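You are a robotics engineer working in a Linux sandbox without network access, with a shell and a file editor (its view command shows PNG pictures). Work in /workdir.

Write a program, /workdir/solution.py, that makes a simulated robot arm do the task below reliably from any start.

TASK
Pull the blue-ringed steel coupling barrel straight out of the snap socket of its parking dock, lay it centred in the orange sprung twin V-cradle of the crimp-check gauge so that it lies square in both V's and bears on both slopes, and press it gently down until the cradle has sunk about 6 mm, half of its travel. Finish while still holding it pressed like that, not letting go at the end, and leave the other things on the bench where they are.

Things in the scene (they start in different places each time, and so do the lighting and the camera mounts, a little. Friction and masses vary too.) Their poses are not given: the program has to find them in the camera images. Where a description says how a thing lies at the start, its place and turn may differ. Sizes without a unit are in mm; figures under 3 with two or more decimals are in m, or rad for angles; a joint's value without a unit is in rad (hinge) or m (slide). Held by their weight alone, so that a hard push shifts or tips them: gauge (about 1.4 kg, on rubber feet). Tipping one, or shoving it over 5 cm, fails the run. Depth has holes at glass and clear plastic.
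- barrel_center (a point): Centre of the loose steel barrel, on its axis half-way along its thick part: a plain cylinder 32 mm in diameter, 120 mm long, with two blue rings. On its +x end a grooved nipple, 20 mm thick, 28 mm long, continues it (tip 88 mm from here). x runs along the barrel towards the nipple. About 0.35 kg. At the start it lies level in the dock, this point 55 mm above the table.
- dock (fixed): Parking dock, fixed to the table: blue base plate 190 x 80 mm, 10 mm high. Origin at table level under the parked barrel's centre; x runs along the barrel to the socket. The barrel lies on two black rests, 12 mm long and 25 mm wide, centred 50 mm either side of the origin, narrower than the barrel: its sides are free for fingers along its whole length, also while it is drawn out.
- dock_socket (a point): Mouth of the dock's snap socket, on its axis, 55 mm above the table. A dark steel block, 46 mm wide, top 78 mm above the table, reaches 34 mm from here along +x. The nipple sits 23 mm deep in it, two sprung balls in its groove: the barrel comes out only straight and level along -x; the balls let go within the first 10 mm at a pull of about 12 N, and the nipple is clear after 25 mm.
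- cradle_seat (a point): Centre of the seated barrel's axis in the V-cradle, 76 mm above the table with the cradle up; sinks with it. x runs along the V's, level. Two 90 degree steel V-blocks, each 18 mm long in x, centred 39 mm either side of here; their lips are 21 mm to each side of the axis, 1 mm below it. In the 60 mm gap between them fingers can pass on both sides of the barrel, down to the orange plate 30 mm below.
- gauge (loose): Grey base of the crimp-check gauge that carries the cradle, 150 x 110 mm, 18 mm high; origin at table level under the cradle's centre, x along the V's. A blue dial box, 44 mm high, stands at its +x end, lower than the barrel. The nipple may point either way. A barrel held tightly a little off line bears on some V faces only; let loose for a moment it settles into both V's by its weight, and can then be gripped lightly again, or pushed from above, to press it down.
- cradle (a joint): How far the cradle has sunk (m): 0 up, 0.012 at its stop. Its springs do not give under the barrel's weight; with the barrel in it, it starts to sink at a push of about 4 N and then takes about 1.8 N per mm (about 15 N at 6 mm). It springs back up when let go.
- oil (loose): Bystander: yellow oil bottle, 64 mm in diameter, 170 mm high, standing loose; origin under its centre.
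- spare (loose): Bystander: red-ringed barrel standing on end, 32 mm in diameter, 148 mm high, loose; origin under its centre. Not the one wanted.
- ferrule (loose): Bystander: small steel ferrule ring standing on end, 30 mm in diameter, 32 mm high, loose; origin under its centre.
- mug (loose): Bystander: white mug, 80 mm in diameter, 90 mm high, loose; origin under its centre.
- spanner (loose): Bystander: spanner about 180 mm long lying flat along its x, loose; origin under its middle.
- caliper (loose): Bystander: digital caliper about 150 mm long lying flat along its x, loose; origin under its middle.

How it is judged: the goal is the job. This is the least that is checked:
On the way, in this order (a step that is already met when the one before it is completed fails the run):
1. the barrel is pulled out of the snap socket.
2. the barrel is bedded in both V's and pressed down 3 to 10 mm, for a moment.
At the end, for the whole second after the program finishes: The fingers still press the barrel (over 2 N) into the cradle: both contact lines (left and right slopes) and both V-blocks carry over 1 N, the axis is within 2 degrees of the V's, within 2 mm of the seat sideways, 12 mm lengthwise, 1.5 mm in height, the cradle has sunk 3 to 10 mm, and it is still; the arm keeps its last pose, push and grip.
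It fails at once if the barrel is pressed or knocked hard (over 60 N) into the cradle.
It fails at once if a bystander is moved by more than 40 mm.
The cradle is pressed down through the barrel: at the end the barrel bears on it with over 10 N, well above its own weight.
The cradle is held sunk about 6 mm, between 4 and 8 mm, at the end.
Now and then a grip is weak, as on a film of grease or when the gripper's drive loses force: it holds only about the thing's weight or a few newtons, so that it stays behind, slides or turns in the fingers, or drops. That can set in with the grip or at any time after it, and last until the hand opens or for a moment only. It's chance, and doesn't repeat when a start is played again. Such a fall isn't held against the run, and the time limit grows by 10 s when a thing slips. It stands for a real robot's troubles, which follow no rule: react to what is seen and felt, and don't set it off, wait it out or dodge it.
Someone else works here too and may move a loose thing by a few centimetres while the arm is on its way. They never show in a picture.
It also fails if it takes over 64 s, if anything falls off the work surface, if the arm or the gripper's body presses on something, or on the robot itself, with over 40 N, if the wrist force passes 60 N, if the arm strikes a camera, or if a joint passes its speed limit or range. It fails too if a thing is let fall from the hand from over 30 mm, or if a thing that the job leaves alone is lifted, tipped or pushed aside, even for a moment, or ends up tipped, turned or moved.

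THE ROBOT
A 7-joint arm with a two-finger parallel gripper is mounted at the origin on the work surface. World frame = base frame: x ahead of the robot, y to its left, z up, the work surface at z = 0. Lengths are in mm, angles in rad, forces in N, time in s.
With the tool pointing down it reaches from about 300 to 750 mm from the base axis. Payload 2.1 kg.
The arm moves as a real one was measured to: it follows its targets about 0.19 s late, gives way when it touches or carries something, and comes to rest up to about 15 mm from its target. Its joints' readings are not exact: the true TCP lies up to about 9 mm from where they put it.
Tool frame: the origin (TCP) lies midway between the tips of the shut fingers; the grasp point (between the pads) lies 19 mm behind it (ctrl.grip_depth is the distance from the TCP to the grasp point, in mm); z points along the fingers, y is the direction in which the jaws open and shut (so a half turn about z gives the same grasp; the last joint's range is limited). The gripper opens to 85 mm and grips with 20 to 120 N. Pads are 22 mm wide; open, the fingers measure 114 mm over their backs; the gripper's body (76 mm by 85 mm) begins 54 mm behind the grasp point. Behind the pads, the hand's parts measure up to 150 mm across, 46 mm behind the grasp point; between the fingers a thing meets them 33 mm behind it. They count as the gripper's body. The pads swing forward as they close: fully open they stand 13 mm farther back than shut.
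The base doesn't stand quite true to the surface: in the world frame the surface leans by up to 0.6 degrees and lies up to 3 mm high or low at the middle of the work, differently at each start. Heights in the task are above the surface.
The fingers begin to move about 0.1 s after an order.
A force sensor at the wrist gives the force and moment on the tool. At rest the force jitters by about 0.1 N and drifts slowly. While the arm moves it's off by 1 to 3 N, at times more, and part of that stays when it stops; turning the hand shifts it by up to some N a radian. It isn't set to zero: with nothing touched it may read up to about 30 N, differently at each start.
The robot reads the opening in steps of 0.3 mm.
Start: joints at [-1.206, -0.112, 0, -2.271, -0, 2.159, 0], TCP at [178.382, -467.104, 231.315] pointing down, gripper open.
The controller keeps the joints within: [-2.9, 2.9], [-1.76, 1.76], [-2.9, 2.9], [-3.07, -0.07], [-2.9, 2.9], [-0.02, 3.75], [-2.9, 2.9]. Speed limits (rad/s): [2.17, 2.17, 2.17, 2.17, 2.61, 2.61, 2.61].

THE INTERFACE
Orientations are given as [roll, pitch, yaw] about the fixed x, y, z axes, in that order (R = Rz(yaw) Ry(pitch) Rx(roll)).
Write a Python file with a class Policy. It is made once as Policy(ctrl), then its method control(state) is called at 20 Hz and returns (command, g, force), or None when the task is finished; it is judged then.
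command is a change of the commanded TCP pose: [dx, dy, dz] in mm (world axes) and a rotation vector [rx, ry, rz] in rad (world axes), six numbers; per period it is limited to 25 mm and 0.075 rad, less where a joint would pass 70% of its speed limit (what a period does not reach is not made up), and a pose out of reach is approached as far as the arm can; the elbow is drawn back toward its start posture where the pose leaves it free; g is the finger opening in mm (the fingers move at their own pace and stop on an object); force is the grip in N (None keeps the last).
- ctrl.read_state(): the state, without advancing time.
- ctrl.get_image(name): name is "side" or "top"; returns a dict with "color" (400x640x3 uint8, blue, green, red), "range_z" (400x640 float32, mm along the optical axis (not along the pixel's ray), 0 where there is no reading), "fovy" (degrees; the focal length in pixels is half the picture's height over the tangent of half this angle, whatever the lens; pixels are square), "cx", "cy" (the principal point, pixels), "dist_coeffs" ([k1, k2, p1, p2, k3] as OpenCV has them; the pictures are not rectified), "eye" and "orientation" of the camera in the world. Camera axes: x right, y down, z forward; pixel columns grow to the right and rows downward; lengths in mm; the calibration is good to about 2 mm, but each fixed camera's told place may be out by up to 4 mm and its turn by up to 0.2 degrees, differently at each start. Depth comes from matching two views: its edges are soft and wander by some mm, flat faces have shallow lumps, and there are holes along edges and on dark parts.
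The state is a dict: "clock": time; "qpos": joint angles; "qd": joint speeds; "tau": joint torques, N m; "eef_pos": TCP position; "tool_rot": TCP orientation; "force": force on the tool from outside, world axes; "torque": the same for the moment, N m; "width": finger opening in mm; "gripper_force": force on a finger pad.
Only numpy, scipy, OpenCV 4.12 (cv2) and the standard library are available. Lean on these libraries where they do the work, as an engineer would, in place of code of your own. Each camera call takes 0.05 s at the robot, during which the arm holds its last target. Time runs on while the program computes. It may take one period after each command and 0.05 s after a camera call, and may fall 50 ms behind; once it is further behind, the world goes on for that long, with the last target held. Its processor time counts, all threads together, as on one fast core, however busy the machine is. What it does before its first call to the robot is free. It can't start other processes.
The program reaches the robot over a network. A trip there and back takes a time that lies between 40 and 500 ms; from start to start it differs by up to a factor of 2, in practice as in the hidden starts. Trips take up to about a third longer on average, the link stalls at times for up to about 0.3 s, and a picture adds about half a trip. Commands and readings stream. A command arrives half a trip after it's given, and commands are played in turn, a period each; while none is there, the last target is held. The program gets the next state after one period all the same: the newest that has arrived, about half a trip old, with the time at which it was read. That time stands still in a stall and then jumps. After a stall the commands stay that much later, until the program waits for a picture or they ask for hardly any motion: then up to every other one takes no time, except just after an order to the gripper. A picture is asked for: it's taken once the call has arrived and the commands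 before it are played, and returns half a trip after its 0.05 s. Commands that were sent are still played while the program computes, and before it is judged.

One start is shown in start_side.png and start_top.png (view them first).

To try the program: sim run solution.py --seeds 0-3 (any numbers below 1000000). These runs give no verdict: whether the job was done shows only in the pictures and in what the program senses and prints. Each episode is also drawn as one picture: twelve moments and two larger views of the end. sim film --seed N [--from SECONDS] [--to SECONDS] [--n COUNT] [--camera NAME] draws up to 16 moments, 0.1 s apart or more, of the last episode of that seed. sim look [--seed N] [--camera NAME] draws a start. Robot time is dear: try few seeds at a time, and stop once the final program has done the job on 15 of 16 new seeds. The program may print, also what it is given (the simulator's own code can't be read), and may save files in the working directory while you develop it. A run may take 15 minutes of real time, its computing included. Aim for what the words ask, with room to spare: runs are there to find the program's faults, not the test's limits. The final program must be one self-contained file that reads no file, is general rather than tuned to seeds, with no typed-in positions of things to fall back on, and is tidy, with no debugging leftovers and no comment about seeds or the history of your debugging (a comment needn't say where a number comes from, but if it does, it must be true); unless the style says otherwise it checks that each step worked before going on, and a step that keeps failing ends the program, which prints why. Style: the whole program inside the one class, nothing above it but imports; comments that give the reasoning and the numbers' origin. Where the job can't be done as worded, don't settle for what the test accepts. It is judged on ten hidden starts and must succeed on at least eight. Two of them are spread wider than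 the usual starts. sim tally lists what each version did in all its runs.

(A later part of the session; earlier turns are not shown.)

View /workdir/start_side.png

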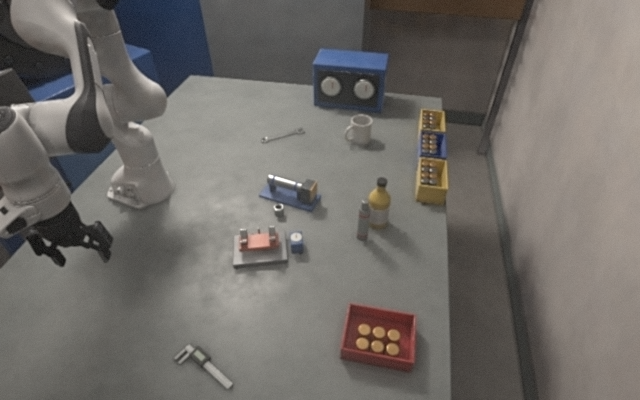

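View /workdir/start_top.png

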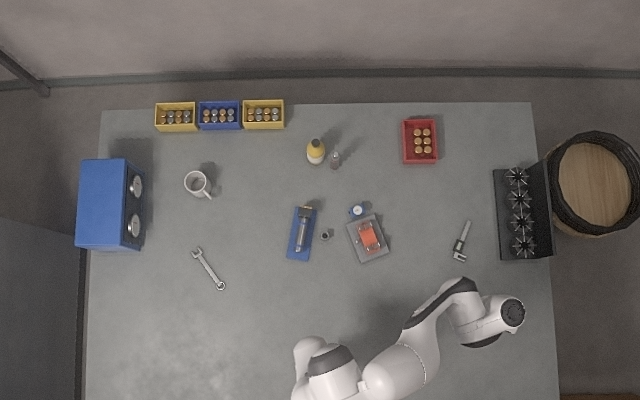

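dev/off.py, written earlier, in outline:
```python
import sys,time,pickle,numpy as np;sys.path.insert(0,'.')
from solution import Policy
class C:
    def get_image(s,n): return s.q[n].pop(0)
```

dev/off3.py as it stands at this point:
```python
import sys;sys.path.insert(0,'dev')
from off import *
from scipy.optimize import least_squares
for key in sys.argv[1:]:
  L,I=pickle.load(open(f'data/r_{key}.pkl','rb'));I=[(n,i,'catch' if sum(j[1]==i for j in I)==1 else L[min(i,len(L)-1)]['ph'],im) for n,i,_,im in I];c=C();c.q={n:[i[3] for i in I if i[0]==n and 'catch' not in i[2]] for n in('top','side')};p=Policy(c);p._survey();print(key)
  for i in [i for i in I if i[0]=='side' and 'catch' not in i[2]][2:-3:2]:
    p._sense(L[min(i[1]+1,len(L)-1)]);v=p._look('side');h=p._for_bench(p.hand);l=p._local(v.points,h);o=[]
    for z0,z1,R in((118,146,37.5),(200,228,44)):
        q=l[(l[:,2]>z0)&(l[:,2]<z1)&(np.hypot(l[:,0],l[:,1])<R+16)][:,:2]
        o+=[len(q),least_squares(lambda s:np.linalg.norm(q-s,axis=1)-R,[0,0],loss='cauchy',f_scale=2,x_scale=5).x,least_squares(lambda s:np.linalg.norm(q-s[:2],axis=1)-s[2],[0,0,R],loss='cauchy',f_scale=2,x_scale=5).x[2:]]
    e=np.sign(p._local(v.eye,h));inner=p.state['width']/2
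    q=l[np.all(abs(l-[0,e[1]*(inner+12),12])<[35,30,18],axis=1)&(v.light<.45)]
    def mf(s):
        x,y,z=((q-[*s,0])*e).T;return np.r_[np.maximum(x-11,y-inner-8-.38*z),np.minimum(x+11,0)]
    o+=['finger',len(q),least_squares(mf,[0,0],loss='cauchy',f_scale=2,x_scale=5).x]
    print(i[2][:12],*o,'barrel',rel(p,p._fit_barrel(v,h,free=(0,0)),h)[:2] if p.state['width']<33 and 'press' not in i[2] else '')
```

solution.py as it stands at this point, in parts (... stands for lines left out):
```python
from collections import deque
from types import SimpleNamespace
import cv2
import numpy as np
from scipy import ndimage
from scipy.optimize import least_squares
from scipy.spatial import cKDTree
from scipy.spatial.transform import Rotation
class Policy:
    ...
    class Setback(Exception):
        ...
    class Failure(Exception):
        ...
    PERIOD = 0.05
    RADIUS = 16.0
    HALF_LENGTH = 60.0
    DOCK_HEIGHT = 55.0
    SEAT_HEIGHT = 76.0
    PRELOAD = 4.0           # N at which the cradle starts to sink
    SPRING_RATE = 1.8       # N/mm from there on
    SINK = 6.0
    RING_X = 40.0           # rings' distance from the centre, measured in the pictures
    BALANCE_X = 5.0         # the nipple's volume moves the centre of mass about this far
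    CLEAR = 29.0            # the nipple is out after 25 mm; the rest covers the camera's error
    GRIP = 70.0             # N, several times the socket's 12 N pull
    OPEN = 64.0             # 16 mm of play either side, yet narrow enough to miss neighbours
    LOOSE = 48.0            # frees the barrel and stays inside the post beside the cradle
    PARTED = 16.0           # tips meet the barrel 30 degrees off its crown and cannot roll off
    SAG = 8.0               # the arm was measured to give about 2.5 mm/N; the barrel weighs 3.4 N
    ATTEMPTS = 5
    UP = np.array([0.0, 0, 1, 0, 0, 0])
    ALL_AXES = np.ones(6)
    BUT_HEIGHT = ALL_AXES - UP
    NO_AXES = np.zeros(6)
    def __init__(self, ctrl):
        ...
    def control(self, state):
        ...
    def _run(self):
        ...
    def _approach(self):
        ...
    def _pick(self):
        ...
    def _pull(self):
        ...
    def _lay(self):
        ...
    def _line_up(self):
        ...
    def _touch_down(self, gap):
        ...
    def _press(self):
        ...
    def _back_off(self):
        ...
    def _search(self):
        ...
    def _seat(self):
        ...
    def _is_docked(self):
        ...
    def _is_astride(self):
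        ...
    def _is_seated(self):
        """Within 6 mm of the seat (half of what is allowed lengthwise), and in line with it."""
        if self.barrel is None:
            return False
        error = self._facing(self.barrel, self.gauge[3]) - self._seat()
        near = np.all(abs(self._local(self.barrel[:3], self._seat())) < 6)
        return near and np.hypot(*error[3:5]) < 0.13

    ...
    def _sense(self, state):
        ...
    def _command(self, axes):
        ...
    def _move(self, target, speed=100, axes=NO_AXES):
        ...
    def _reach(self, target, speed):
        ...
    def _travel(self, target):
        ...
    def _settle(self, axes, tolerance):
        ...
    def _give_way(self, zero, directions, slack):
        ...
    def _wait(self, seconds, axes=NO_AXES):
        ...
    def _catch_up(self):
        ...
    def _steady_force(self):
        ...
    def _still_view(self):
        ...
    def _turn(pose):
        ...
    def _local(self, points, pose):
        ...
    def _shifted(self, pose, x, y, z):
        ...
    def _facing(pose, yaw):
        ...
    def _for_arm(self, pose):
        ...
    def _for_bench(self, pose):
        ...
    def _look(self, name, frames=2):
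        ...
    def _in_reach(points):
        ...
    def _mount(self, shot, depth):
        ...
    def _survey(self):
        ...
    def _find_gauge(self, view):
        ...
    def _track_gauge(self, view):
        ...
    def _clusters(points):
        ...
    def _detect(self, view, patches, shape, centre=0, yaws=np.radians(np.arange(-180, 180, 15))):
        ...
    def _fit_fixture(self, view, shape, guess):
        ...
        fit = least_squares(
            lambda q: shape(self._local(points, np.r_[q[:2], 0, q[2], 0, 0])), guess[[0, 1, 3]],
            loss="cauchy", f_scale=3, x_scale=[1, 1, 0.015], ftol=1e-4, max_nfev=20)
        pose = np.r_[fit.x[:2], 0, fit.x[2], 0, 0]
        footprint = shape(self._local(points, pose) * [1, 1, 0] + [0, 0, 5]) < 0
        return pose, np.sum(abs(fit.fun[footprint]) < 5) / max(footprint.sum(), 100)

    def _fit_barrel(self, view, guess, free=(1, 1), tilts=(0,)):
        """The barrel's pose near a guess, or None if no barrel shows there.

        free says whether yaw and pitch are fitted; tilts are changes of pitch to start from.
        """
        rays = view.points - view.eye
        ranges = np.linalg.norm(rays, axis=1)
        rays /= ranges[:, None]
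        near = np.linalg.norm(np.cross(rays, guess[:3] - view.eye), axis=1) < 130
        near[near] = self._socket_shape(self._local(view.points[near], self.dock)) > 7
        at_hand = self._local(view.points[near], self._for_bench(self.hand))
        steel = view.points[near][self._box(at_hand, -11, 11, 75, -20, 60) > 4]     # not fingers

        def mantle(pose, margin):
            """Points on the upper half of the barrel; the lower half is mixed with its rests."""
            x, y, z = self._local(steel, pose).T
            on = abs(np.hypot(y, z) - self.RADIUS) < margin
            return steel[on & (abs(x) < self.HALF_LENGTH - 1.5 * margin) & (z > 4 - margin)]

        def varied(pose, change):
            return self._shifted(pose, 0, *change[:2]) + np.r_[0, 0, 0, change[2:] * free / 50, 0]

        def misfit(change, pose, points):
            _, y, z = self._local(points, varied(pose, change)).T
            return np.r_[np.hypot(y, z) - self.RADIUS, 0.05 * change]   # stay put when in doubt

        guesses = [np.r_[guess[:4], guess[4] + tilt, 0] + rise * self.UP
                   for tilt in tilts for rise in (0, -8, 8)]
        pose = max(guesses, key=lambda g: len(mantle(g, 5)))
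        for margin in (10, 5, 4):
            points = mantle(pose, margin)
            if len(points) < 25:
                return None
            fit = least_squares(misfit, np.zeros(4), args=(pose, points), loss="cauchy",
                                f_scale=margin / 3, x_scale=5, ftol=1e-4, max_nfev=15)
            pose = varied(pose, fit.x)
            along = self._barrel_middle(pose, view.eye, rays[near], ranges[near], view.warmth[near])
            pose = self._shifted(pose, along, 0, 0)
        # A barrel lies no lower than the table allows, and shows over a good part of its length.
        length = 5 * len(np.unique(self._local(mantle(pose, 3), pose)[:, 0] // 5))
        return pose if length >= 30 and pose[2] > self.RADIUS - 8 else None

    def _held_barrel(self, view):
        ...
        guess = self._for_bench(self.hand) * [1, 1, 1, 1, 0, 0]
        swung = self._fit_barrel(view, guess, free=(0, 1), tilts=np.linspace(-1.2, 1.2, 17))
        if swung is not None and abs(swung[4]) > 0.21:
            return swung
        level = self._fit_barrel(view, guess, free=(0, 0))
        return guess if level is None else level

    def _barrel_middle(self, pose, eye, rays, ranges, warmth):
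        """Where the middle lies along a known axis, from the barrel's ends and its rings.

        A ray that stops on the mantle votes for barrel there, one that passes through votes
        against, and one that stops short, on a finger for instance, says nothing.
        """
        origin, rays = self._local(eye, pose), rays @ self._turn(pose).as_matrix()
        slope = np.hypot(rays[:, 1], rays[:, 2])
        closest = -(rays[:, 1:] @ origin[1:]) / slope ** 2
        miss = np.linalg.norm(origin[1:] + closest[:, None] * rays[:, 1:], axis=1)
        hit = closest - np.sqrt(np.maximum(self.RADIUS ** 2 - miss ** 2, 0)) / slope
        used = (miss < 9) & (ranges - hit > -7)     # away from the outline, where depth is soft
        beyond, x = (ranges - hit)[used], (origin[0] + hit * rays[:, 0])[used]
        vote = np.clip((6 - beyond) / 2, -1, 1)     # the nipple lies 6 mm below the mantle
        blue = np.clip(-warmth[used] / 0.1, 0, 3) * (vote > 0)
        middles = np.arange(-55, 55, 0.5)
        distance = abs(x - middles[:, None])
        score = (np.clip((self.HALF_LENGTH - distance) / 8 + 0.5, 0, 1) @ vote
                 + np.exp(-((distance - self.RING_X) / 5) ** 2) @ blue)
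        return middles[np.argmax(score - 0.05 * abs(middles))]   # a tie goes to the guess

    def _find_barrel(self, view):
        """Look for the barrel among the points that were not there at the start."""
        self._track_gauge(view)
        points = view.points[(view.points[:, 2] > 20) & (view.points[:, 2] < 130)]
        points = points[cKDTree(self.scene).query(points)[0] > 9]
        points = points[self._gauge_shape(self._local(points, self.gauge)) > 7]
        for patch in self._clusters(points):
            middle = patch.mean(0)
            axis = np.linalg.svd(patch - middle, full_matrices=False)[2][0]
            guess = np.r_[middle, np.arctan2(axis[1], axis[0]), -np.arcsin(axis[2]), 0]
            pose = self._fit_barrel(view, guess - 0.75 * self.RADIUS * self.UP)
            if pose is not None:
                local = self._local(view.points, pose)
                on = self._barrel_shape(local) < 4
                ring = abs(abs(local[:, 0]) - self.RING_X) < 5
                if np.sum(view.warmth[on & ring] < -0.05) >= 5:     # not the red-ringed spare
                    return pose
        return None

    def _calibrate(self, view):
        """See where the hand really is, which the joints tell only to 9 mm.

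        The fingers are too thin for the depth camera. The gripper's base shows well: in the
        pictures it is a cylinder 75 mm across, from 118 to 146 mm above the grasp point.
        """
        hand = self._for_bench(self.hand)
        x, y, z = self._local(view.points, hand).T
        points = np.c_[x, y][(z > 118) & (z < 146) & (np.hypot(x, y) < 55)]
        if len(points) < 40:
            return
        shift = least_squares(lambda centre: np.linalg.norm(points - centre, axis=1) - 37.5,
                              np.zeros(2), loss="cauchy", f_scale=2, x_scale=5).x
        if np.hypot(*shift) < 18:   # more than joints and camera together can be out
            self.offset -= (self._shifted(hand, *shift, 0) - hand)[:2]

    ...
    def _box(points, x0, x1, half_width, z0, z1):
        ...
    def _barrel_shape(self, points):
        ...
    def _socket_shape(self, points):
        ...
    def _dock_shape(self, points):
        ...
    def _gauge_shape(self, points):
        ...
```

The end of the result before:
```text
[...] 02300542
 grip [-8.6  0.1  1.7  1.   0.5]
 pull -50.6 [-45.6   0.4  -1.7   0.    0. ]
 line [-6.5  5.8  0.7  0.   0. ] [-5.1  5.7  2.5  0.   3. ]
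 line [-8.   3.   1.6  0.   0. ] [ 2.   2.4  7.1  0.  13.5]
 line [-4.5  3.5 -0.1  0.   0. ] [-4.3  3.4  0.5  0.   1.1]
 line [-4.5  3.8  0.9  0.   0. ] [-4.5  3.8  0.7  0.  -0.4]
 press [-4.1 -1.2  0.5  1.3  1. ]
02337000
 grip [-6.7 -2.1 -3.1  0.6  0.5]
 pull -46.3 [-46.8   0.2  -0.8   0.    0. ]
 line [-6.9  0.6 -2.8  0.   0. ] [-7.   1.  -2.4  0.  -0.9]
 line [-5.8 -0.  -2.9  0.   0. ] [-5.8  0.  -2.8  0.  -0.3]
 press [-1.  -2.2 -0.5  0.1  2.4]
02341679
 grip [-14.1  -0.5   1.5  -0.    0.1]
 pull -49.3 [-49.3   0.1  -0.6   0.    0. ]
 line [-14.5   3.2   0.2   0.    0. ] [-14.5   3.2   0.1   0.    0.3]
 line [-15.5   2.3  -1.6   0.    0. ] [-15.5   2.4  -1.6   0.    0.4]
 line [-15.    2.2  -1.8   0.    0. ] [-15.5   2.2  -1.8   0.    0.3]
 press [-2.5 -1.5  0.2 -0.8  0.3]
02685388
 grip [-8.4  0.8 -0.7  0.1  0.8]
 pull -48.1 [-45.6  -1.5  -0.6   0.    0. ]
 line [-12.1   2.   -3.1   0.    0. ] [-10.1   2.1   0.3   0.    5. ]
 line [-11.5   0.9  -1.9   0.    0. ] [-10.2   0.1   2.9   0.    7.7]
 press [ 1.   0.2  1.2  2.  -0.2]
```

```bash
cd /workdir; python3 - <<'E'
s=open('solution.py').read()
def r(a,b):
    global s
    assert s.count(a)==1,a
    s=s.replace(a,b)
a=s.index("        def mantle(pose");b=s.index("        def varied")
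s=s[:a]+'''        def standoff(local):
            """Distance from the mantle, with a nipple at both ends, as it may point either way."""
            radius = np.where(abs(local[:, 0]) < self.HALF_LENGTH, self.RADIUS, 10)
            return np.hypot(local[:, 1], local[:, 2]) - radius

        def mantle(pose, margin):
            """Points on the upper half, where no rests are, and not close to a shoulder."""
            local = self._local(steel, pose)
            x, z = abs(local[:, 0]), local[:, 2]
            plain = (x < 88) & (abs(x - self.HALF_LENGTH) > margin) & (z > 4 - margin)
            return steel[plain & (abs(standoff(local)) < margin)]

'''+s[b:]
r("""            _, y, z = self._local(points, varied(pose, change)).T
            return np.r_[np.hypot(y, z) - self.RADIUS, 0.05 * change]   # stay put when in doubt
""","""            \"\"\"The small last terms keep the pose where the points do not decide it.\"\"\"
            return np.r_[standoff(self._local(points, varied(pose, change))), 0.05 * change]
""")
open('solution.py','w').write(s)
E
cat > dev/off3.py <<'E'
import sys;sys.path.insert(0,'dev')
from off import *
from scipy.optimize import least_squares
for key in sys.argv[1:]:
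  L,I=pickle.load(open(f'data/r_{key}.pkl','rb'));I=[(n,i,'catch' if sum(j[1]==i for j in I)==1 else L[min(i,len(L)-1)]['ph'],im) for n,i,_,im in I];c=C();c.q={n:[i[3] for i in I if i[0]==n and 'catch' not in i[2]] for n in('top','side')};p=Policy(c);p._sense(L[0]);p._survey();print(key)
  for i in [i for i in I if i[0]=='side' and 'catch' not in i[2]][2:-3:2]:
    p._sense(L[min(i[1]+1,len(L)-1)]);v=p._look('side');h=p._for_bench(p.hand);l=p._local(v.points,h);o=[]
    if 'press' in i[2]: continue
    for z0,z1,R in((118,146,37.5),(203,232,43.5)):
        q=l[(l[:,2]>z0)&(l[:,2]<z1)&(np.hypot(l[:,0],l[:,1])<R+16)][:,:2]
        o+=[len(q),least_squares(lambda s:np.linalg.norm(q-s,axis=1)-R,[0,0],loss='cauchy',f_scale=2,x_scale=5).x if len(q)>3 else None]
    if p.state['width']<33:
        g=h*[1,1,1,1,0,0];b=rel(p,p._fit_barrel(v,g,free=(0,0)),h);f=p._fit_barrel(v,g,free=(0,1),tilts=np.linspace(-1.2,1.2,17))
        o+=['barrel',b[:3],'minus wrist',b[:2]-o[-1],'free',rel(p,f,h)[:3],round(f[4]*57.3,1)]
    print(' ',i[2][:6],*o)
E
python3 dev/off3.py $(ls data | grep ^r_ | cut -c3-10)
```

```text
02078037
  _pick/ 23 [ 3.7 -8.9] 481 [-3.2  2. ]
  _pull/ 27 [13.2 -0.9] 408 [-3.9  1.8] barrel [30.9  0.8 -6. ] minus wrist [34.8 -1.1] free [30.9  0.7 -5.9] 0.2
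  _pick/ 43 [ 0.2 -1.5] 507 [-4.   1.8]
  _pull/ 32 [ 2.9 -5. ] 400 [-4.4  1.5] barrel [-6.5  0.   0.1] minus wrist [-2.1 -1.5] free [-6.5  0.   0.3] 0.3
  _lay/_ 173 [-5.2  0.7] 177 [-10.6  -0.5] barrel [-10.    1.8  -1.7] minus wrist [0.5 2.3] free [-9.6  1.9 -1.4] 2.2
  _lay/_ 159 [-5.4  1.5] 169 [-8.5  0.8] barrel [-9.6  1.5 -1.9] minus wrist [-1.1  0.7] free [-9.   1.6 -1.5] -3.3
  _lay/_ 147 [-4.1  0.5] 174 [-6.5  0.2] barrel [-8.4  1.  -2.7] minus wrist [-1.9  0.8] free [-8.4  0.9 -3.5] 1.8
02239418
  _pick/ 126 [2.2 1.3] 447 [-2.1  3.3]
  _pull/ 134 [-1.2  0.7] 388 [-1.3  3.7] barrel [34.9  2.3 -7.6] minus wrist [36.2 -1.4] free [35.1  2.3 -7.8] -1.1
  _pick/ 167 [0.8 2.3] 455 [-1.2  3.4]
  _pull/ 122 [0.8 0.5] 376 [-1.8  3.4] barrel [34.4  1.7 -6.8] minus wrist [36.3 -1.8] free [35.6  1.6 -7.5] -2.7
  _pick/ 144 [1.9 2.2] 454 [-1.8  3.5]
  _pull/ 104 [ 1.7 -1.2] 367 [-2.6  3.2] barrel [-5.   2.1 -0.5] minus wrist [-2.4 -1.1] free [-5.1  2.  -0.3] 0.6
  _lay/_ 101 [0.2 0.2] 237 [-2.1  0.6] barrel [-7.  -0.8 -4.2] minus wrist [-4.9 -1.4] free [-6.4 -1.4 -0.1] 6.0
  _lay/_ 137 [ 0.4 -2.4] 215 [-4.1 -1.7] barrel [13.3 -1.6 -2.1] minus wrist [17.5  0. ] free [-4.8 -1.5 -2.3] -5.4
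  _lay/_ 151 [ 0. -1.] 218 [-4.4 -0.6] barrel [-2.  -1.7  4.9] minus wrist [ 2.4 -1.2] free [-4.8 -2.5 -2.5] -10.5
  _lay/_ 119 [-2.8 -0.2] 215 [-3.4 -0.5] barrel [-1.6 -0.  -0.9] minus wrist [1.8 0.5] free [-2.6 -1.5 -5.9] -5.6
02253425
  _pick/ 105 [-0.3  3. ] 212 [-0.5  1.9]
  _pull/ 69 [-0.8  1.8] 185 [-3.2  0.9] barrel [-6.5  0.4  0.6] minus wrist [-3.3 -0.5] free [-5.5  0.7  1.9] 1.6
  _lay/_ 42 [ 9.6 -0.9] 441 [0.9 6.5] barrel [-6.   5.6 -2.2] minus wrist [-6.9 -0.9] free [-5.5  5.5 -0.6] 2.5
  _lay/_ 36 [13.7 -4.5] 464 [-0.   6.5] barrel [-3.8  6.5  2. ] minus wrist [-3.8  0. ] free [-4.4  6.5  1.7] -0.5
  _lay/_ 38 [ 9.  -0.3] 476 [-0.4  5.5] barrel [-5.5  4.5  4.2] minus wrist [-5.1 -1. ] free [-6.3  4.3  1.9] -3.2
  _lay/_ 34 [10.3 -2.6] 458 [0.2 5.9] barrel [-5.2  6.7  3. ] minus wrist [-5.4  0.8] free [-6.   6.3  0.5] -2.7
  _lay/_ 33 [ 6.5 -0.4] 431 [-0.9  6.6] barrel [-3.4  8.2  1.8] minus wrist [-2.5  1.6] free [-4.   8.2  1. ] -1.1
02280735
  _pick/ 64 [ 7.  -2.8] 499 [-2.2  2.6]
  _pull/ 42 [10.9 -5.9] 410 [-3.3  3.2] barrel [5.  3.1 0.9] minus wrist [ 8.4 -0.1] free [ 4.5  3.4 -0.3] -2.1
  _lay/_ 85 [-4. -2.] 262 [-5.4 -3.9] barrel [ 5.5 -1.8 -1.3] minus wrist [10.9  2.1] free [ 6.4 -2.3 -0.3] 2.6
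  _lay/_ 126 [-3.1 -2.1] 245 [-4.8 -5. ] barrel [ 7.7 -4.   1.5] minus wrist [12.5  1. ] free [ 6.  -4.4 -1.3] -4.8
  _lay/_ 118 [-3.5 -1.4] 236 [-5. -5.] barrel [ 9.1 -4.7  0.7] minus wrist [14.1  0.3] free [ 9.2 -4.6  1.3] 1.0
02300542
  _pick/ 78 [-2.4 -6.3] 212 [-4.2 -4.5]
  _pull/ 70 [-2.5 -4.8] 177 [-4.5 -4.6] barrel [-6.  -5.7  0.7] minus wrist [-1.5 -1.1] free [-6.4 -6.   4.9] 6.3
  _lay/_ 35 [ 3.4 -7. ] 457 [-4.7  0.4] barrel [-9.  -0.5  0.9] minus wrist [-4.3 -0.9] free [-8.  -0.6  2. ] 1.5
  _lay/_ 88 [-3.  -3.3] 462 [-5.5 -0.3] barrel [13.2 -1.6  3.4] minus wrist [18.7 -1.3] free [-1.2 -1.7  8.6] 6.1
  _lay/_ 75 [-4.1 -3.2] 411 [-5.8 -1. ] barrel [14.6 -0.5  2.5] minus wrist [20.4  0.6] free [-8.  -0.4  1.1] -8.4
  _lay/_ 35 [  1.5 -10.5] 429 [-5.8 -0.3] barrel [-7.2 -0.3  4. ] minus wrist [-1.4  0. ] free [-7.2 -0.1  4.2] 0.2
02337000
  _pick/ 251 [2.4 7.7] 467 [0.6 9.1]
  _pull/ 186 [1.2 7.4] 415 [0.4 8.7] barrel [-4.6  8.3 -2.5] minus wrist [-4.9 -0.5] free [-4.6  8.9 -2.3] -1.0
  _lay/_ 130 [-2.6  6.3] 226 [-3.9  4.9] barrel [-9.   5.  -3.5] minus wrist [-5.1  0.2] free [-9.   5.4 -3.3] 0.1
  _lay/_ 138 [-2.5  6.2] 226 [-3.5  5.5] barrel [-8.2  4.2 -5.1] minus wrist [-4.8 -1.3] free [-8.6  6.1 -2.8] -2.6
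02341679
  _pick/ 110 [-1.1  1.4] 260 [-2.1 -1.5]
  _pull/ 79 [-4.  -0.3] 212 [-4.5 -1.1] barrel [-14.   -0.6   0.9] minus wrist [-9.5  0.5] free [-2.6 -0.4  7.7] 14.1
  _lay/_ 211 [1.6 2.6] 502 [1.3 4. ] barrel [-13.    5.7  -0. ] minus wrist [-14.3   1.7] free [-13.    5.8  -0. ] 0.5
  _lay/_ 187 [3.5 3.5] 450 [1.  3.9] barrel [-12.    5.7  -1.7] minus wrist [-13.    1.8] free [-12.    5.7  -1.7] 0.2
  _lay/_ 183 [3.1 3.1] 461 [1.3 3.9] barrel [-12.5   5.3  -1.8] minus wrist [-13.8   1.3] free [-12.5   5.3  -1.8] 0.0
02685388
  _pick/ 135 [-2.3  1.9] 261 [-3.6  1.2]
  _pull/ 94 [-3.8  1. ] 231 [-6.2  1.4] barrel [-8.5 -0.9 -1.1] minus wrist [-2.4 -2.3] free [-8.2 -0.7 -1. ] 0.2
  _lay/_ 89 [ 2.  -1.2] 421 [-4.6  2.6] barrel [-10.    0.8  -2.6] minus wrist [-5.5 -1.8] free [-8.8  0.7 -0.4] 3.0
  _lay/_ 73 [ 1.8 -0.3] 384 [-4.   2.4] barrel [-8.9  0.3  1.8] minus wrist [-4.8 -2.1] free [-8.8  0.3  2. ] 0.3
```

```bash
cd /workdir; python3 - <<'E'
s=open('solution.py').read()
def r(a,b):
    global s
    assert s.count(a)==1,a
    s=s.replace(a,b)
r("""        The fingers are too thin for the depth camera. The gripper's base shows well: in the
        pictures it is a cylinder 75 mm across, from 118 to 146 mm above the grasp point.
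""","""        The fingers are too thin for the depth camera. The wrist shows well from every side: in
        the pictures it is a cylinder 87 mm across, from 203 to 232 mm above the grasp point.
""")
r("(z > 118) & (z < 146) & (np.hypot(x, y) < 55)","(z > 203) & (z < 232) & (np.hypot(x, y) < 60)")
r("- 37.5,","- 43.5,")
a=s.index("        guesses = [np.r_[guess[:4]");b=s.index("    def _barrel_middle")
s=s[:a]+'''        best, best_score = None, 0.0
        for start, free in starts:
            pose = max((start + rise * self.UP for rise in (0, -8, 8)),
                       key=lambda tried: len(mantle(tried, 4)))
            for margin in (8, 5, 4):
                points = mantle(pose, margin)
                if len(points) < 25:
                    break
                fit = least_squares(misfit, np.zeros(4), args=(pose, free, points), loss="cauchy",
                                    f_scale=margin / 3, x_scale=5, ftol=1e-3, max_nfev=10)
                pose = varied(pose, free, fit.x)
                along, rings = self._barrel_middle(pose, view.eye, rays, ranges, warmth)
                pose = self._shifted(pose, along, 0, 0)
            else:
                local = self._local(mantle(pose, 4), pose)
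                shown = 5 * len(np.unique(local[:, 0] // 5))
                # A fit with more freedom always looks a little better, so it must win clearly.
                score = np.exp(-(standoff(local) / 2.5) ** 2).sum() + rings
                score *= 0.9 if any(free) else 1
                if score > best_score and shown >= 40 and pose[2] > self.RADIUS / 2:
                    best, best_score = pose, score
        return best

    def _held_barrel(self, view):
        """The pads fix the barrel's yaw, but it may have slid or swung between them.

        If it is hidden it is taken to be where it was gripped, and touch has to confirm that.
        """
        guess = self._for_bench(self.hand) * [1, 1, 1, 1, 1, 0]
        swung = [(np.r_[guess[:4], pitch, 0], (0, 1)) for pitch in np.linspace(-1.2, 1.2, 9)]
        seen = self._fit_barrel(view, guess, free=(0, 0), others=swung)
        return guess if seen is None else seen

'''+s[b:]
r("for start, free in starts:","for start, angles in [(guess, free), *others]:")
r("args=(pose, free, points), loss","args=(pose, angles, points), loss")
r("varied(pose, free, fit.x)","varied(pose, angles, fit.x)")
r("if any(free) else","if any(angles) else")
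r("def varied(pose, change)","def varied(pose, angles, change)")
r("change[2:] * free / 50","change[2:] * angles / 50")
r("def misfit(change, pose, points)","def misfit(change, pose, angles, points)")
r("varied(pose, change))), 0.05","varied(pose, angles, change))), 0.05")
r("free=(1, 1), tilts=(0,))","free=(1, 1), others=())")
r("tilts are changes of pitch to start from.","others are further (guess, free) to try.")
r("        at_hand = self._local(view","        rays, ranges, warmth = rays[near], ranges[near], view.warmth[near]\n        at_hand = self._local(view")
a=s.index("        blue = np.clip(-warmth[used]");b=s.index("    def _find_barrel")
s=s[:a]+'''        if not np.any(vote > 0):
            return 0.0, 0.0
        # In the pictures the rings are 0.05 to 0.2 bluer than the steel.
        blue = np.clip((np.median(warmth[used][vote > 0]) - warmth[used]) / 0.03, 0, 6) * (vote > 0)
        middles = np.arange(-55, 55, 0.5)
        distance = abs(x - middles[:, None])
        ends = np.clip((self.HALF_LENGTH - distance) / 8 + 0.5, 0, 1) @ vote
        rings = np.exp(-((distance - self.RING_X) / 5) ** 2) @ blue
        best = np.argmax(ends + rings - 0.05 * abs(middles))    # a tie goes to the guess
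        return middles[best], rings[best]

'''+s[b:]
r("Where the middle lies along a known axis, from the barrel's ends and its rings.","Where the middle lies along a known axis, by ends and rings, and how well rings match.")
open('solution.py','w').write(s)
o=open('dev/off3.py').read()
o=o.replace("((118,146,37.5),(203,232,43.5))","((203,232,43.5),)").replace("v=p._look('side');h=","v=p._look('side');p._calibrate(v);h=").replace("    if 'press' in i[2]: continue\n","    if 'press' in i[2]: p._track_gauge(v);print('  press',rel(p,p._fit_barrel(v,p._seat()),p._seat()));continue\n    if 'pick' in i[2] or 'appr' in i[2]: print('  pick',rel(p,p._fit_barrel(v,p.barrel),p.barrel));continue\n")
o=o[:o.index("    if p.state['width']<33")]+"""    t=time.process_time();b=p._held_barrel(v);t=time.process_time()-t
    W=[rel(p,p._fit_barrel(v,h+[0,0,0,0,d,0],free=(0,0),others=[(np.r_[h[:4],q+d,0],(0,1)) for q in np.linspace(-1.2,1.2,9)]),h)[[0,4]] for d in(-.15,.15,.4)]
    print(' ',i[2][:6],rel(p,b,h),'%.2f'%t,'wrong priors',*W)
"""
open('dev/off3.py','w').write(o)
E
OPENBLAS_NUM_THREADS=1 python3 dev/off3.py $(ls data | grep ^r_ | cut -c3-10)
```

```text
02078037
  pick [-0.   0.1 -0.2 -1.3  1.8]
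  _pull/ [34.9 -0.9 -6.1  0.   0. ] 0.22 wrong priors [34.2  0.9] [34.2  0.9] [34.2  0.9]
  pick [-1.   0.2 -0.9 -1.8  1.5]
  _pull/ [-3.  -0.7 -0.4  0.   0. ] 0.23 wrong priors [-3.4  3. ] [-3.3  8.6] [-3.3  2.7]
  _lay/_ [-1.   2.9 -1.8  0.   0. ] 0.14 wrong priors [-0.9  3.3] [-0.9  3.3] [-0.7  3.3]
  _lay/_ [-2.   0.8 -2.2  0.   0. ] 0.18 wrong priors [-2.2 -0.7] [-2.2 -0.7] [-2.  -0.6]
  _lay/_ [-3.   0.9 -3.2  0.   0. ] 0.20 wrong priors [-2.7  0.9] [-2.7  0.9] [-3.   0.9]
  press [-1.9 -0.9 -0.2  1.5 -2.1]
02239418
  pick [-0.  -0.3 -0.4 -0.7  0.6]
  _pull/ [34.9 -1.3 -7.9  0.   0. ] 0.23 wrong priors [35.5 -0.2] [35.5 -0.2] [35.3 -0.3]
  pick [-1.   0.6  0.5 -1.6  1.3]
  _pull/ [35.4 -1.7 -6.8  0.   0. ] 0.22 wrong priors [36.1 -1.4] [36.1 -1.4] [36.1 -0.8]
  pick [-1.   0.3  0.1 -1.5  0.1]
  _pull/ [-3.5 -0.8 -0.7  0.   0. ] 0.22 wrong priors [-3.7  1.1] [-3.7  1.1] [-3.5  1.1]
  _lay/_ [-5.5 -1.8 -4.4  0.   0. ] 0.16 wrong priors [-4.7  5.1] [-4.8  8.6] [-4.5  1.5]
  _lay/_ [-2.7 -0.2 -5.1  0.   0. ] 0.17 wrong priors [-1.9  3. ] [-1.9  3. ] [-1.9  3.2]
  _lay/_ [-1.8 -1.  -3.9  0.   0. ] 0.15 wrong priors [-1.2  2.4] [-1.4  8.6] [-1.2  2.4]
  _lay/_ [-1.8 -0.9 -6.2  0.   0. ] 0.22 wrong priors [-2.1  0.2] [-2.1  0.2] [-1.8 -0.2]
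  press [-2.  -2.1 -2.   0.3  1.1]
02253425
  pick [ 0.5 -1.   0.6 -2.1  0.3]
  _pull/ [-4.  -0.6  0.4  0.   0. ] 0.15 wrong priors [-3.9  2.1] [-3.5  8.6] [-3.7  2.2]
  _lay/_ [-7.5 -0.7 -1.2  0.   0. ] 0.22 wrong priors [-8.1  1.1] [-8.1  1.1] [-8.3  1.6]
  _lay/_ [-7.   0.2 -1.5  0.   0. ] 0.26 wrong priors [-7.2  4.6] [-7.3  8.6] [-7.5  5. ]
  _lay/_ [-6.5 -1.5 -1.   0.   0. ] 0.17 wrong priors [-6.8  3.5] [-6.7  8.6] [-6.9  3.8]
  _lay/_ [-7.5  0.3 -1.6  0.   0. ] 0.32 wrong priors [-7.9  3.5] [-7.6  8.6] [-8.1  4.3]
  _lay/_ [-6.   1.8 -0.5  0.   0. ] 0.26 wrong priors [-5.9  1.7] [-6.1  8.6] [-6.1  1.8]
  press [-2.5 -0.9  1.1 -1.3  1.9]
02280735
  pick [-0.  -0.7 -0.3 -1.1  0.4]
  _pull/ [7.  0.1 0.1 0.  0. ] 0.20 wrong priors [7. 0.] [7. 0.] [ 6.8 -1.1]
  _lay/_ [ 8.5  1.9 -1.4  0.   0. ] 0.22 wrong priors [7.6 2.9] [7.6 2.9] [7.6 3.1]
  _lay/_ [ 9.   0.7 -2.   0.   0. ] 0.22 wrong priors [8.2 1.2] [8.2 1.2] [8.4 1. ]
  _lay/_ [ 9.5  0.5 -1.2  0.   0. ] 0.17 wrong priors [9.3 2.4] [9.3 2.4] [9.2 2.4]
  press [-2.  -1.3 -0.9 -1.6  1.1]
02300542
  pick [ 1.  -0.2 -0.2  0.9  1.2]
  _pull/ [ 9.9 -2.9 -8.2  0.  76.2] 0.16 wrong priors [37.8 47.7] [-3.7  8.6] [ 9.  78.5]
  _lay/_ [-6.  -0.9  0.4  0.   0. ] 0.20 wrong priors [-5.7  3.2] [-5.1  8.6] [-5.7  3. ]
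  _lay/_ [-6.3 -0.9  4.2  0.   4.5] 0.22 wrong priors [-6.   4.6] [-6.4  8.6] [-6.1  4.9]
  _lay/_ [-5.   0.7 -0.3  0.   0. ] 0.17 wrong priors [-5.   0.8] [-5.   0.8] [-5.   0.8]
  _lay/_ [-5.   0.4  0.6  0.   0. ] 0.21 wrong priors [-5.2  3.3] [-4.   8.6] [-4.7  4.6]
  press [-6.5 -1.1  0.8  0.7  1.6]
02337000
  pick [-0.  -0.6 -0.5 -1.1  0.5]
  _pull/ [-5.5  0.3 -2.4  0.   0. ] 0.20 wrong priors [-5.4 -0.9] [-5.4 -0.9] [-5.4 -1.1]
  _lay/_ [-6.9  1.3 -3.3  0.   0. ] 0.16 wrong priors [-6.5  0.4] [-6.5  0.4] [-6.9  0.1]
  _lay/_ [-6.8  0.8 -3.1  0.   0. ] 0.19 wrong priors [-7.2  0.2] [-7.2  0.2] [-7.   0.2]
  press [-2.  -2.2 -0.4 -0.6  3.4]
02341679
  pick [-1.5 -0.3  0.1  0.5 -1.3]
  _pull/ [-11.    0.6   0.3   0.    0. ] 0.13 wrong priors [-10.7   3. ] [-10.7   3. ] [ 8.1 90.4]
  _lay/_ [-15.    1.7  -0.1   0.    0. ] 0.24 wrong priors [-15.    0.7] [-15.    0.7] [-15.    0.7]
  _lay/_ [-14.5   1.8  -1.7   0.    0. ] 0.27 wrong priors [-14.3   0.1] [-14.3   0.1] [-14.2   0.2]
  _lay/_ [-14.5   1.3  -1.9   0.    0. ] 0.23 wrong priors [-14.1   0.3] [-14.1   0.3] [-14.2   0.3]
  press [-3.5 -1.6 -0.1 -1.1  1. ]
02685388
  pick [ 0.5 -1.2 -1.2  1.7 -0.3]
  _pull/ [-3.5 -2.4 -2.2  0.   0. ] 0.20 wrong priors [-4.1  1.9] [-4.1  1.9] [-4.1  1.8]
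  _lay/_ [-6.5 -1.8 -3.1  0.   0. ] 0.22 wrong priors [-6.9  4.3] [-6.9  4.3] [-6.8  1.2]
  _lay/_ [-6.5 -1.4 -2.5  0.   0. ] 0.19 wrong priors [-7.   5.4] [-6.5  8.6] [-6.9  4.7]
  press [-1.  -0.2  0.6  1.2  0.7]
```

```bash
cd /workdir; python3 - <<'E'
s=open('solution.py').read()
def r(a,b):
    global s
    assert s.count(a)==1,a
    s=s.replace(a,b)
r("""        at_hand = self._local(view.points[near], self._for_bench(self.hand))
        steel = view.points[near][self._box(at_hand, -11, 11, 75, -20, 60) > 4]     # not fingers
""","""        steel = view.points[near & (view.points[:, 2] > 14)]        # not table or dock plate,
        at_hand = self._local(steel, self._for_bench(self.hand))
        steel = steel[self._box(at_hand, -11, 11, 75, -20, 60) > 4]                 # fingers
        steel = steel[self._gauge_shape(self._local(steel, self.gauge)) > 3]        # or gauge
""")
r("""        blue = np.clip((np.median(warmth[used][vote > 0]) - warmth[used]) / 0.03, 0, 6) * (vote > 0)
""","""        grey = min(np.median(warmth[used][vote > 0]), 0)
        blue = np.clip((grey - warmth[used]) / 0.03, 0, 6) * (vote > 0)
""")
r("Within 6 mm of the seat (half of what is allowed lengthwise), and in line with it.","In the V's as far as the camera can tell, and within 7 mm (of 12 allowed) lengthwise.")
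r("self._seat())) < 6)","self._seat())) < [7, 6, 6])")
open('solution.py','w').write(s)
E
cat > dev/drop.py <<'E'

_B2 = Policy
class Policy(_B2):
    _n = 0
    def control(s, st):
        r = super().control(st)
        if s._n or '_lay' in s._where(): s._n += 1
        if r is not None and AT <= s._n < AT + 4: r = (r[0], 40, r[2])
        return r
E
cat solution.py dev/wrap.py > dev/t.py; (cat dev/t.py; echo AT=28; cat dev/drop.py) > dev/td.py; sim run dev/t.py --seeds 8-11 | grep -v drawn; sim run dev/td.py --seeds 12-13
```

```text
seed 8: ran (32.12 s, 0.34 s of it while the program computed)
  peaks (forces smoothed over 0.04 s; joint_speed as a share of its limit): {'wrist_N': 16.87, 'joint_speed': 0.44}; upsets: ['gauge was moved 16 mm at 15.6 s']
  printed:
      6.3 _approach [-0.5, -1.8, -2.0, 2.4, 0.7] in hand [9.0, 3.8, -82.4, 2.0, -0.3] off [4.5 5.3]
      13.0 _pull [-45.8, -3.2, -3.3, 0.0, 0.0] in hand [-6.7, -4.1, -4.0, -0.2, 1.8] off [4.5 5.3]
      GAUGE MOVED [7.7, 14.5, 0.0, -0.1, 0.0]
      16.8 _held_barrel [-9.8, -5.5, 60.4, -0.4, -1.4] in hand [-5.5, -1.6, -3.5, 0.0, 0.0] off [2.2 0.9]
      20.4 _held_barrel [0.3, 0.3, 24.7, -0.6, 0.0] in hand [-8.0, 0.1, -3.8, 0.0, 0.0] off [1.6 2.4]
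      25.1 _press [0.5, -0.2, -0.2, -0.3, 0.9] in hand [-11.2, 0.6, -44.1, -0.1, 2.7] off [1.4 1.4]
    Holding the barrel pressed: 15.0 N over 6.5 mm, 1.7 N sideways.
      30.1 control [-1.1, -0.1, -5.9, -1.3, 2.2] in hand [1.5, 0.3, -36.3, -1.3, 2.4] off [1.4 1.4]
      dock [434. 353.  16.] gauge [ 598. -144.   -7.]
    log 02560114
seed 9: ran (27.99 s, 0.31 s of it while the program computed)
  peaks (forces smoothed over 0.04 s; joint_speed as a share of its limit): {'wrist_N': 16.56, 'joint_speed': 0.27}; upsets: ['gauge was moved 22 mm at 13.5 s']
  printed:
      5.0 _approach [0.5, -0.6, 0.1, 0.1, -0.4] in hand [1.4, -7.8, -81.6, 0.2, -0.8] off [ 3.3 -4.2]
      11.4 _pull [-42.9, -2.4, -0.4, 0.0, 0.0] in hand [-3.2, 2.5, -1.7, 0.5, 0.7] off [ 3.3 -4.2]
      GAUGE MOVED [-23.0, -1.1, 0.0, -0.2, 0.0]
      14.8 _held_barrel [14.4, -3.0, 62.0, 0.0, -0.5] in hand [-4.6, 3.5, -2.2, 0.0, 0.0] off [ 5.7 -0.9]
      16.9 _held_barrel [1.6, -1.6, 24.4, -0.4, 0.3] in hand [-3.5, -0.2, -3.1, 0.0, 0.0] off [ 7.5 -1.5]
      21.6 _press [0.5, -2.3, -1.6, 2.9, -0.1] in hand [-10.6, -2.9, -49.3, 3.0, 2.0] off [ 8.4 -3.6]
    Holding the barrel pressed: 15.1 N over 6.8 mm, 3.6 N sideways.
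      26.0 control [1.0, -2.2, -6.6, 4.3, 0.9] in hand [5.4, -1.9, -35.9, 4.3, 0.9] off [ 8.4 -3.6]
      dock [ 543. -126.   16.] gauge [465. 275.  24.]
    log 02389817
seed 10: ran (28.58 s, 0.47 s of it while the program computed)
  peaks (forces smoothed over 0.04 s; joint_speed as a share of its limit): {'wrist_N': 16.55, 'joint_speed': 0.58}
  printed:
      5.4 _approach [1.0, -2.3, -1.1, -1.1, -0.4] in hand [7.0, 1.4, -81.9, -1.4, -1.5] off [ 2.6 -1.7]
      11.6 _pull [-40.6, -0.6, -1.1, 0.0, 0.0] in hand [-3.9, -1.8, -2.1, -0.3, 1.7] off [ 2.6 -1.7]
      15.1 _held_barrel [2.8, 7.9, 58.5, -0.6, -0.8] in hand [-3.6, 1.6, -4.7, 0.0, 0.0] off [ 2.2 -6.6]
      17.3 _held_barrel [0.8, 0.5, 26.7, 0.5, 0.0] in hand [-4.5, 1.6, -4.4, 0.0, 0.0] off [ 1.6 -7. ]
      GAUGE NOT SEEN
      21.8 _press [-0.5, -0.7, 0.2, 1.2, 0.0] in hand [-8.8, 6.9, -47.7, 1.3, 1.5] off [ 2.4 -9.2]
    Holding the barrel pressed: 14.6 N over 7.8 mm, 1.9 N sideways.
      26.6 control [-0.5, -0.4, -6.1, 0.8, 0.1] in hand [1.3, -0.2, -38.4, 0.8, -0.1] off [ 2.4 -9.2]
      dock [513. 163. -20.] gauge [ 574. -264.   19.]
    log 02667192
seed 11: ran (26.81 s, 0.33 s of it while the program computed)
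  peaks (forces smoothed over 0.04 s; joint_speed as a share of its limit): {'wrist_N': 17.21, 'joint_speed': 0.39}
  printed:
      5.1 _approach [0.5, -0.7, 0.4, -1.6, 1.0] in hand [8.3, 8.2, -83.8, -1.8, 0.0] off [2.2 4.5]
      11.0 _pull [-40.2, -0.6, 0.2, 0.0, 0.0] in hand [-5.3, -1.9, -0.7, -0.4, 1.3] off [2.2 4.5]
      13.8 _held_barrel [-4.1, 5.0, 56.9, -0.2, -1.2] in hand [-5.7, -0.0, -5.1, 0.0, 0.0] off [2.1 0.5]
      15.8 _held_barrel [0.3, 2.1, 27.7, -0.2, 0.4] in hand [-6.4, 0.9, -4.0, 0.0, 0.0] off [0.9 1.1]
      20.3 _press [1.0, -1.1, -0.3, -0.1, 1.0] in hand [-9.0, -6.0, -46.4, -0.1, 2.6] off [0.6 0.4]
    Holding the barrel pressed: 15.3 N over 7.0 mm, 3.6 N sideways.
      24.8 control [1.5, -0.6, -5.4, -1.8, 2.8] in hand [6.0, 0.3, -33.2, -1.8, 3.0] off [0.6 0.4]
      dock [412. 124. -27.] gauge [517. -61. -21.]
    log 02188398
4 run
seed 12: ran (58.54 s, 0.25 s of it while the program computed)
  peaks (forces smoothed over 0.04 s; joint_speed as a share of its limit): {'wrist_N': 19.2, 'joint_speed': 0.33}
  printed:
      4.2 _approach [0.0, -0.1, 0.3, 0.2, -0.1] in hand [6.9, -7.0, -80.3, 0.8, -0.9] off [ 5.4 -5.7]
      10.2 _pull [-44.0, -1.0, 0.6, 0.0, 0.0] in hand [-5.0, 0.7, -0.0, -0.4, 1.4] off [ 5.4 -5.7]
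    At 12.1 s the barrel slipped out of the fingers.
      16.9 _find_barrel [208.2, -148.8, -62.4, -2.8, 0.5] in hand [-373.4, 592.0, -219.2, 44.1, 0.9] off [ 5.4 -5.7]
      17.5 _find_barrel [206.8, -148.9, -61.2, -3.3, 2.4] in hand [-375.7, 590.7, -218.0, 43.9, 2.8] off [ 5.4 -5.7]
      22.5 _approach [-81.8, 336.2, -39.2, -5.3, 2.1] in hand [5.2, 5.0, -81.0, 0.3, -0.3] off [10.  -5.9]
    At 23.9 s the fingers met something on the way down.
      29.9 _find_barrel [207.1, -148.9, -61.3, -3.2, 2.7] in hand [-373.4, 581.6, -234.2, 44.9, 2.5] off [10.  -5.9]
      30.6 _find_barrel [210.2, -144.2, -61.2, -1.5, 1.5] in hand [-373.8, 581.0, -234.1, 45.3, 1.2] off [10.  -5.9]
      35.7 _approach [-82.2, 336.8, -39.5, -5.5, 1.4] in hand [2.5, -4.4, -81.4, 0.8, -0.5] off [10.2 -5.7]
      GAUGE MOVED [-2.3, -1.8, 0.0, 1.6, 0.0]
      43.4 _held_barrel [2.8, 0.8, 47.7, -1.4, 1.1] in hand [-7.3, -3.0, -8.2, 0.0, 0.0] off [10.1 -4.4]
      45.7 _held_barrel [2.7, 1.7, 25.1, -0.2, -0.6] in hand [-5.6, 0.9, -7.1, 0.0, 0.0] off [11.9 -2.5]
      48.1 _held_barrel [0.5, 0.4, 22.8, -0.0, -0.1] in hand [-5.5, 0.4, -8.6, 0.0, 0.0] off [12.4 -2.6]
      52.3 _press [-0.0, 0.6, 1.2, -1.8, 3.1] in hand [-5.9, -7.6, -46.6, -1.7, 4.1] off [12.1 -3.5]
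    Holding the barrel pressed: 14.8 N over 7.7 mm, 2.6 N sideways.
      56.7 control [0.4, -0.3, -5.2, -1.9, 2.7] in hand [2.3, -0.2, -36.7, -1.8, 2.7] off [12.1 -3.5]
      dock [ 562. -244.  -18.] gauge [447. 316. -21.]
    log 02266947
seed 13: stopped at 64.00 s: out of time (64.0 s, 0.25 s of it while the program computed)
  peaks (forces smoothed over 0.04 s; joint_speed as a share of its limit): {'wrist_N': 18.15, 'joint_speed': 0.39}; upsets: ['gauge was moved 32 mm at 13.0 s']
  printed:
      4.9 _approach [0.5, -1.7, -1.4, 0.2, 0.2] in hand [7.0, -4.8, -81.5, 0.7, -0.7] off [ 4.8 -3.2]
      11.3 _pull [-42.9, -0.3, -0.2, 0.0, 0.0] in hand [-4.8, 0.0, -1.0, -0.1, 1.6] off [ 4.8 -3.2]
    At 13.2 s the barrel slipped out of the fingers.
      GAUGE MOVED [-1.9, -31.7, 0.0, -0.5, 0.0]
      18.5 _find_barrel [88.0, -70.9, -59.5, 9.1, 1.6] in hand [-349.4, 656.8, -221.7, 49.8, 2.2] off [ 4.8 -3.2]
      19.3 _find_barrel [88.9, -59.8, -57.3, -13.5, 0.2] in hand [-356.3, 666.0, -219.3, 26.7, 0.8] off [ 4.8 -3.2]
      20.0 _find_barrel [22.6, -45.4, -65.4, -19.6, -5.9] in hand [-415.5, 634.0, -226.8, 21.1, -5.3] off [ 4.8 -3.2]
      20.0 _find_barrel None in hand None off [ 4.8 -3.2]
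      20.0 _find_barrel None in hand None off [ 4.8 -3.2]
      20.0 _find_barrel None in hand None off [ 4.8 -3.2]
      20.0 _find_barrel [235.5, 108.0, -28.1, -63.1, 12.4] in hand [-353.7, 889.0, -188.9, -22.5, 13.0] off [ 4.8 -3.2]
      20.8 _find_barrel [87.9, -69.8, -58.1, 5.3, -0.6] in hand [-350.4, 657.4, -219.8, 45.7, 0.0] off [ 4.8 -3.2]
      21.5 _find_barrel [88.9, -68.9, -61.4, 10.1, -0.4] in hand [-350.1, 658.3, -222.9, 50.2, 0.2] off [ 4.8 -3.2]
      27.4 _approach [-10.6, 221.9, -39.7, -3.9, 1.7] in hand [-6.1, 2.2, -80.9, 1.2, 2.5] off [ 5.9 -2.7]
    At 28.5 s the fingers met something on the way down.
      34.6 _find_barrel [88.0, -68.0, -60.5, 9.0, -0.4] in hand [-342.2, 659.8, -232.1, 49.5, -0.7] off [ 5.9 -2.7]
      35.3 _find_barrel [89.0, -70.1, -59.2, 9.5, 1.3] in hand [-341.0, 657.9, -230.6, 49.6, 1.1] off [ 5.9 -2.7]
      40.8 _approach [-10.6, 222.9, -39.7, -3.8, 1.4] in hand [-2.3, -0.3, -83.3, 1.9, 0.2] off [ 4.3 -2.8]
    At 42.0 s the fingers met something on the way down.
      48.1 _find_barrel [88.3, -70.1, -59.9, 8.6, -0.3] in hand [-339.3, 660.3, -232.0, 49.3, -0.6] off [ 4.3 -2.8]
      48.8 _find_barrel [88.8, -68.5, -60.1, 7.8, -2.0] in hand [-340.3, 661.1, -232.1, 48.0, -2.3] off [ 4.3 -2.8]
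      54.3 _approach [-9.7, 222.0, -39.3, -4.1, 2.2] in hand [-1.8, -0.5, -82.0, 2.5, 4.1] off [ 6.1 -2.4]
    At 55.6 s the fingers met something on the way down.
      61.7 _find_barrel [87.3, -69.9, -59.5, 9.2, -0.9] in hand [-342.5, 655.0, -231.6, 50.0, -1.1] off [ 6.1 -2.4]
      62.4 _find_barrel [86.3, -69.5, -60.1, 7.1, 1.4] in hand [-343.1, 655.4, -232.0, 48.0, 1.2] off [ 6.1 -2.4]
seed 12 drawn, picture: /workdir/pics/film_24_12.png
seed 13 drawn, picture: /workdir/pics/film_24_13.png
2 run
```

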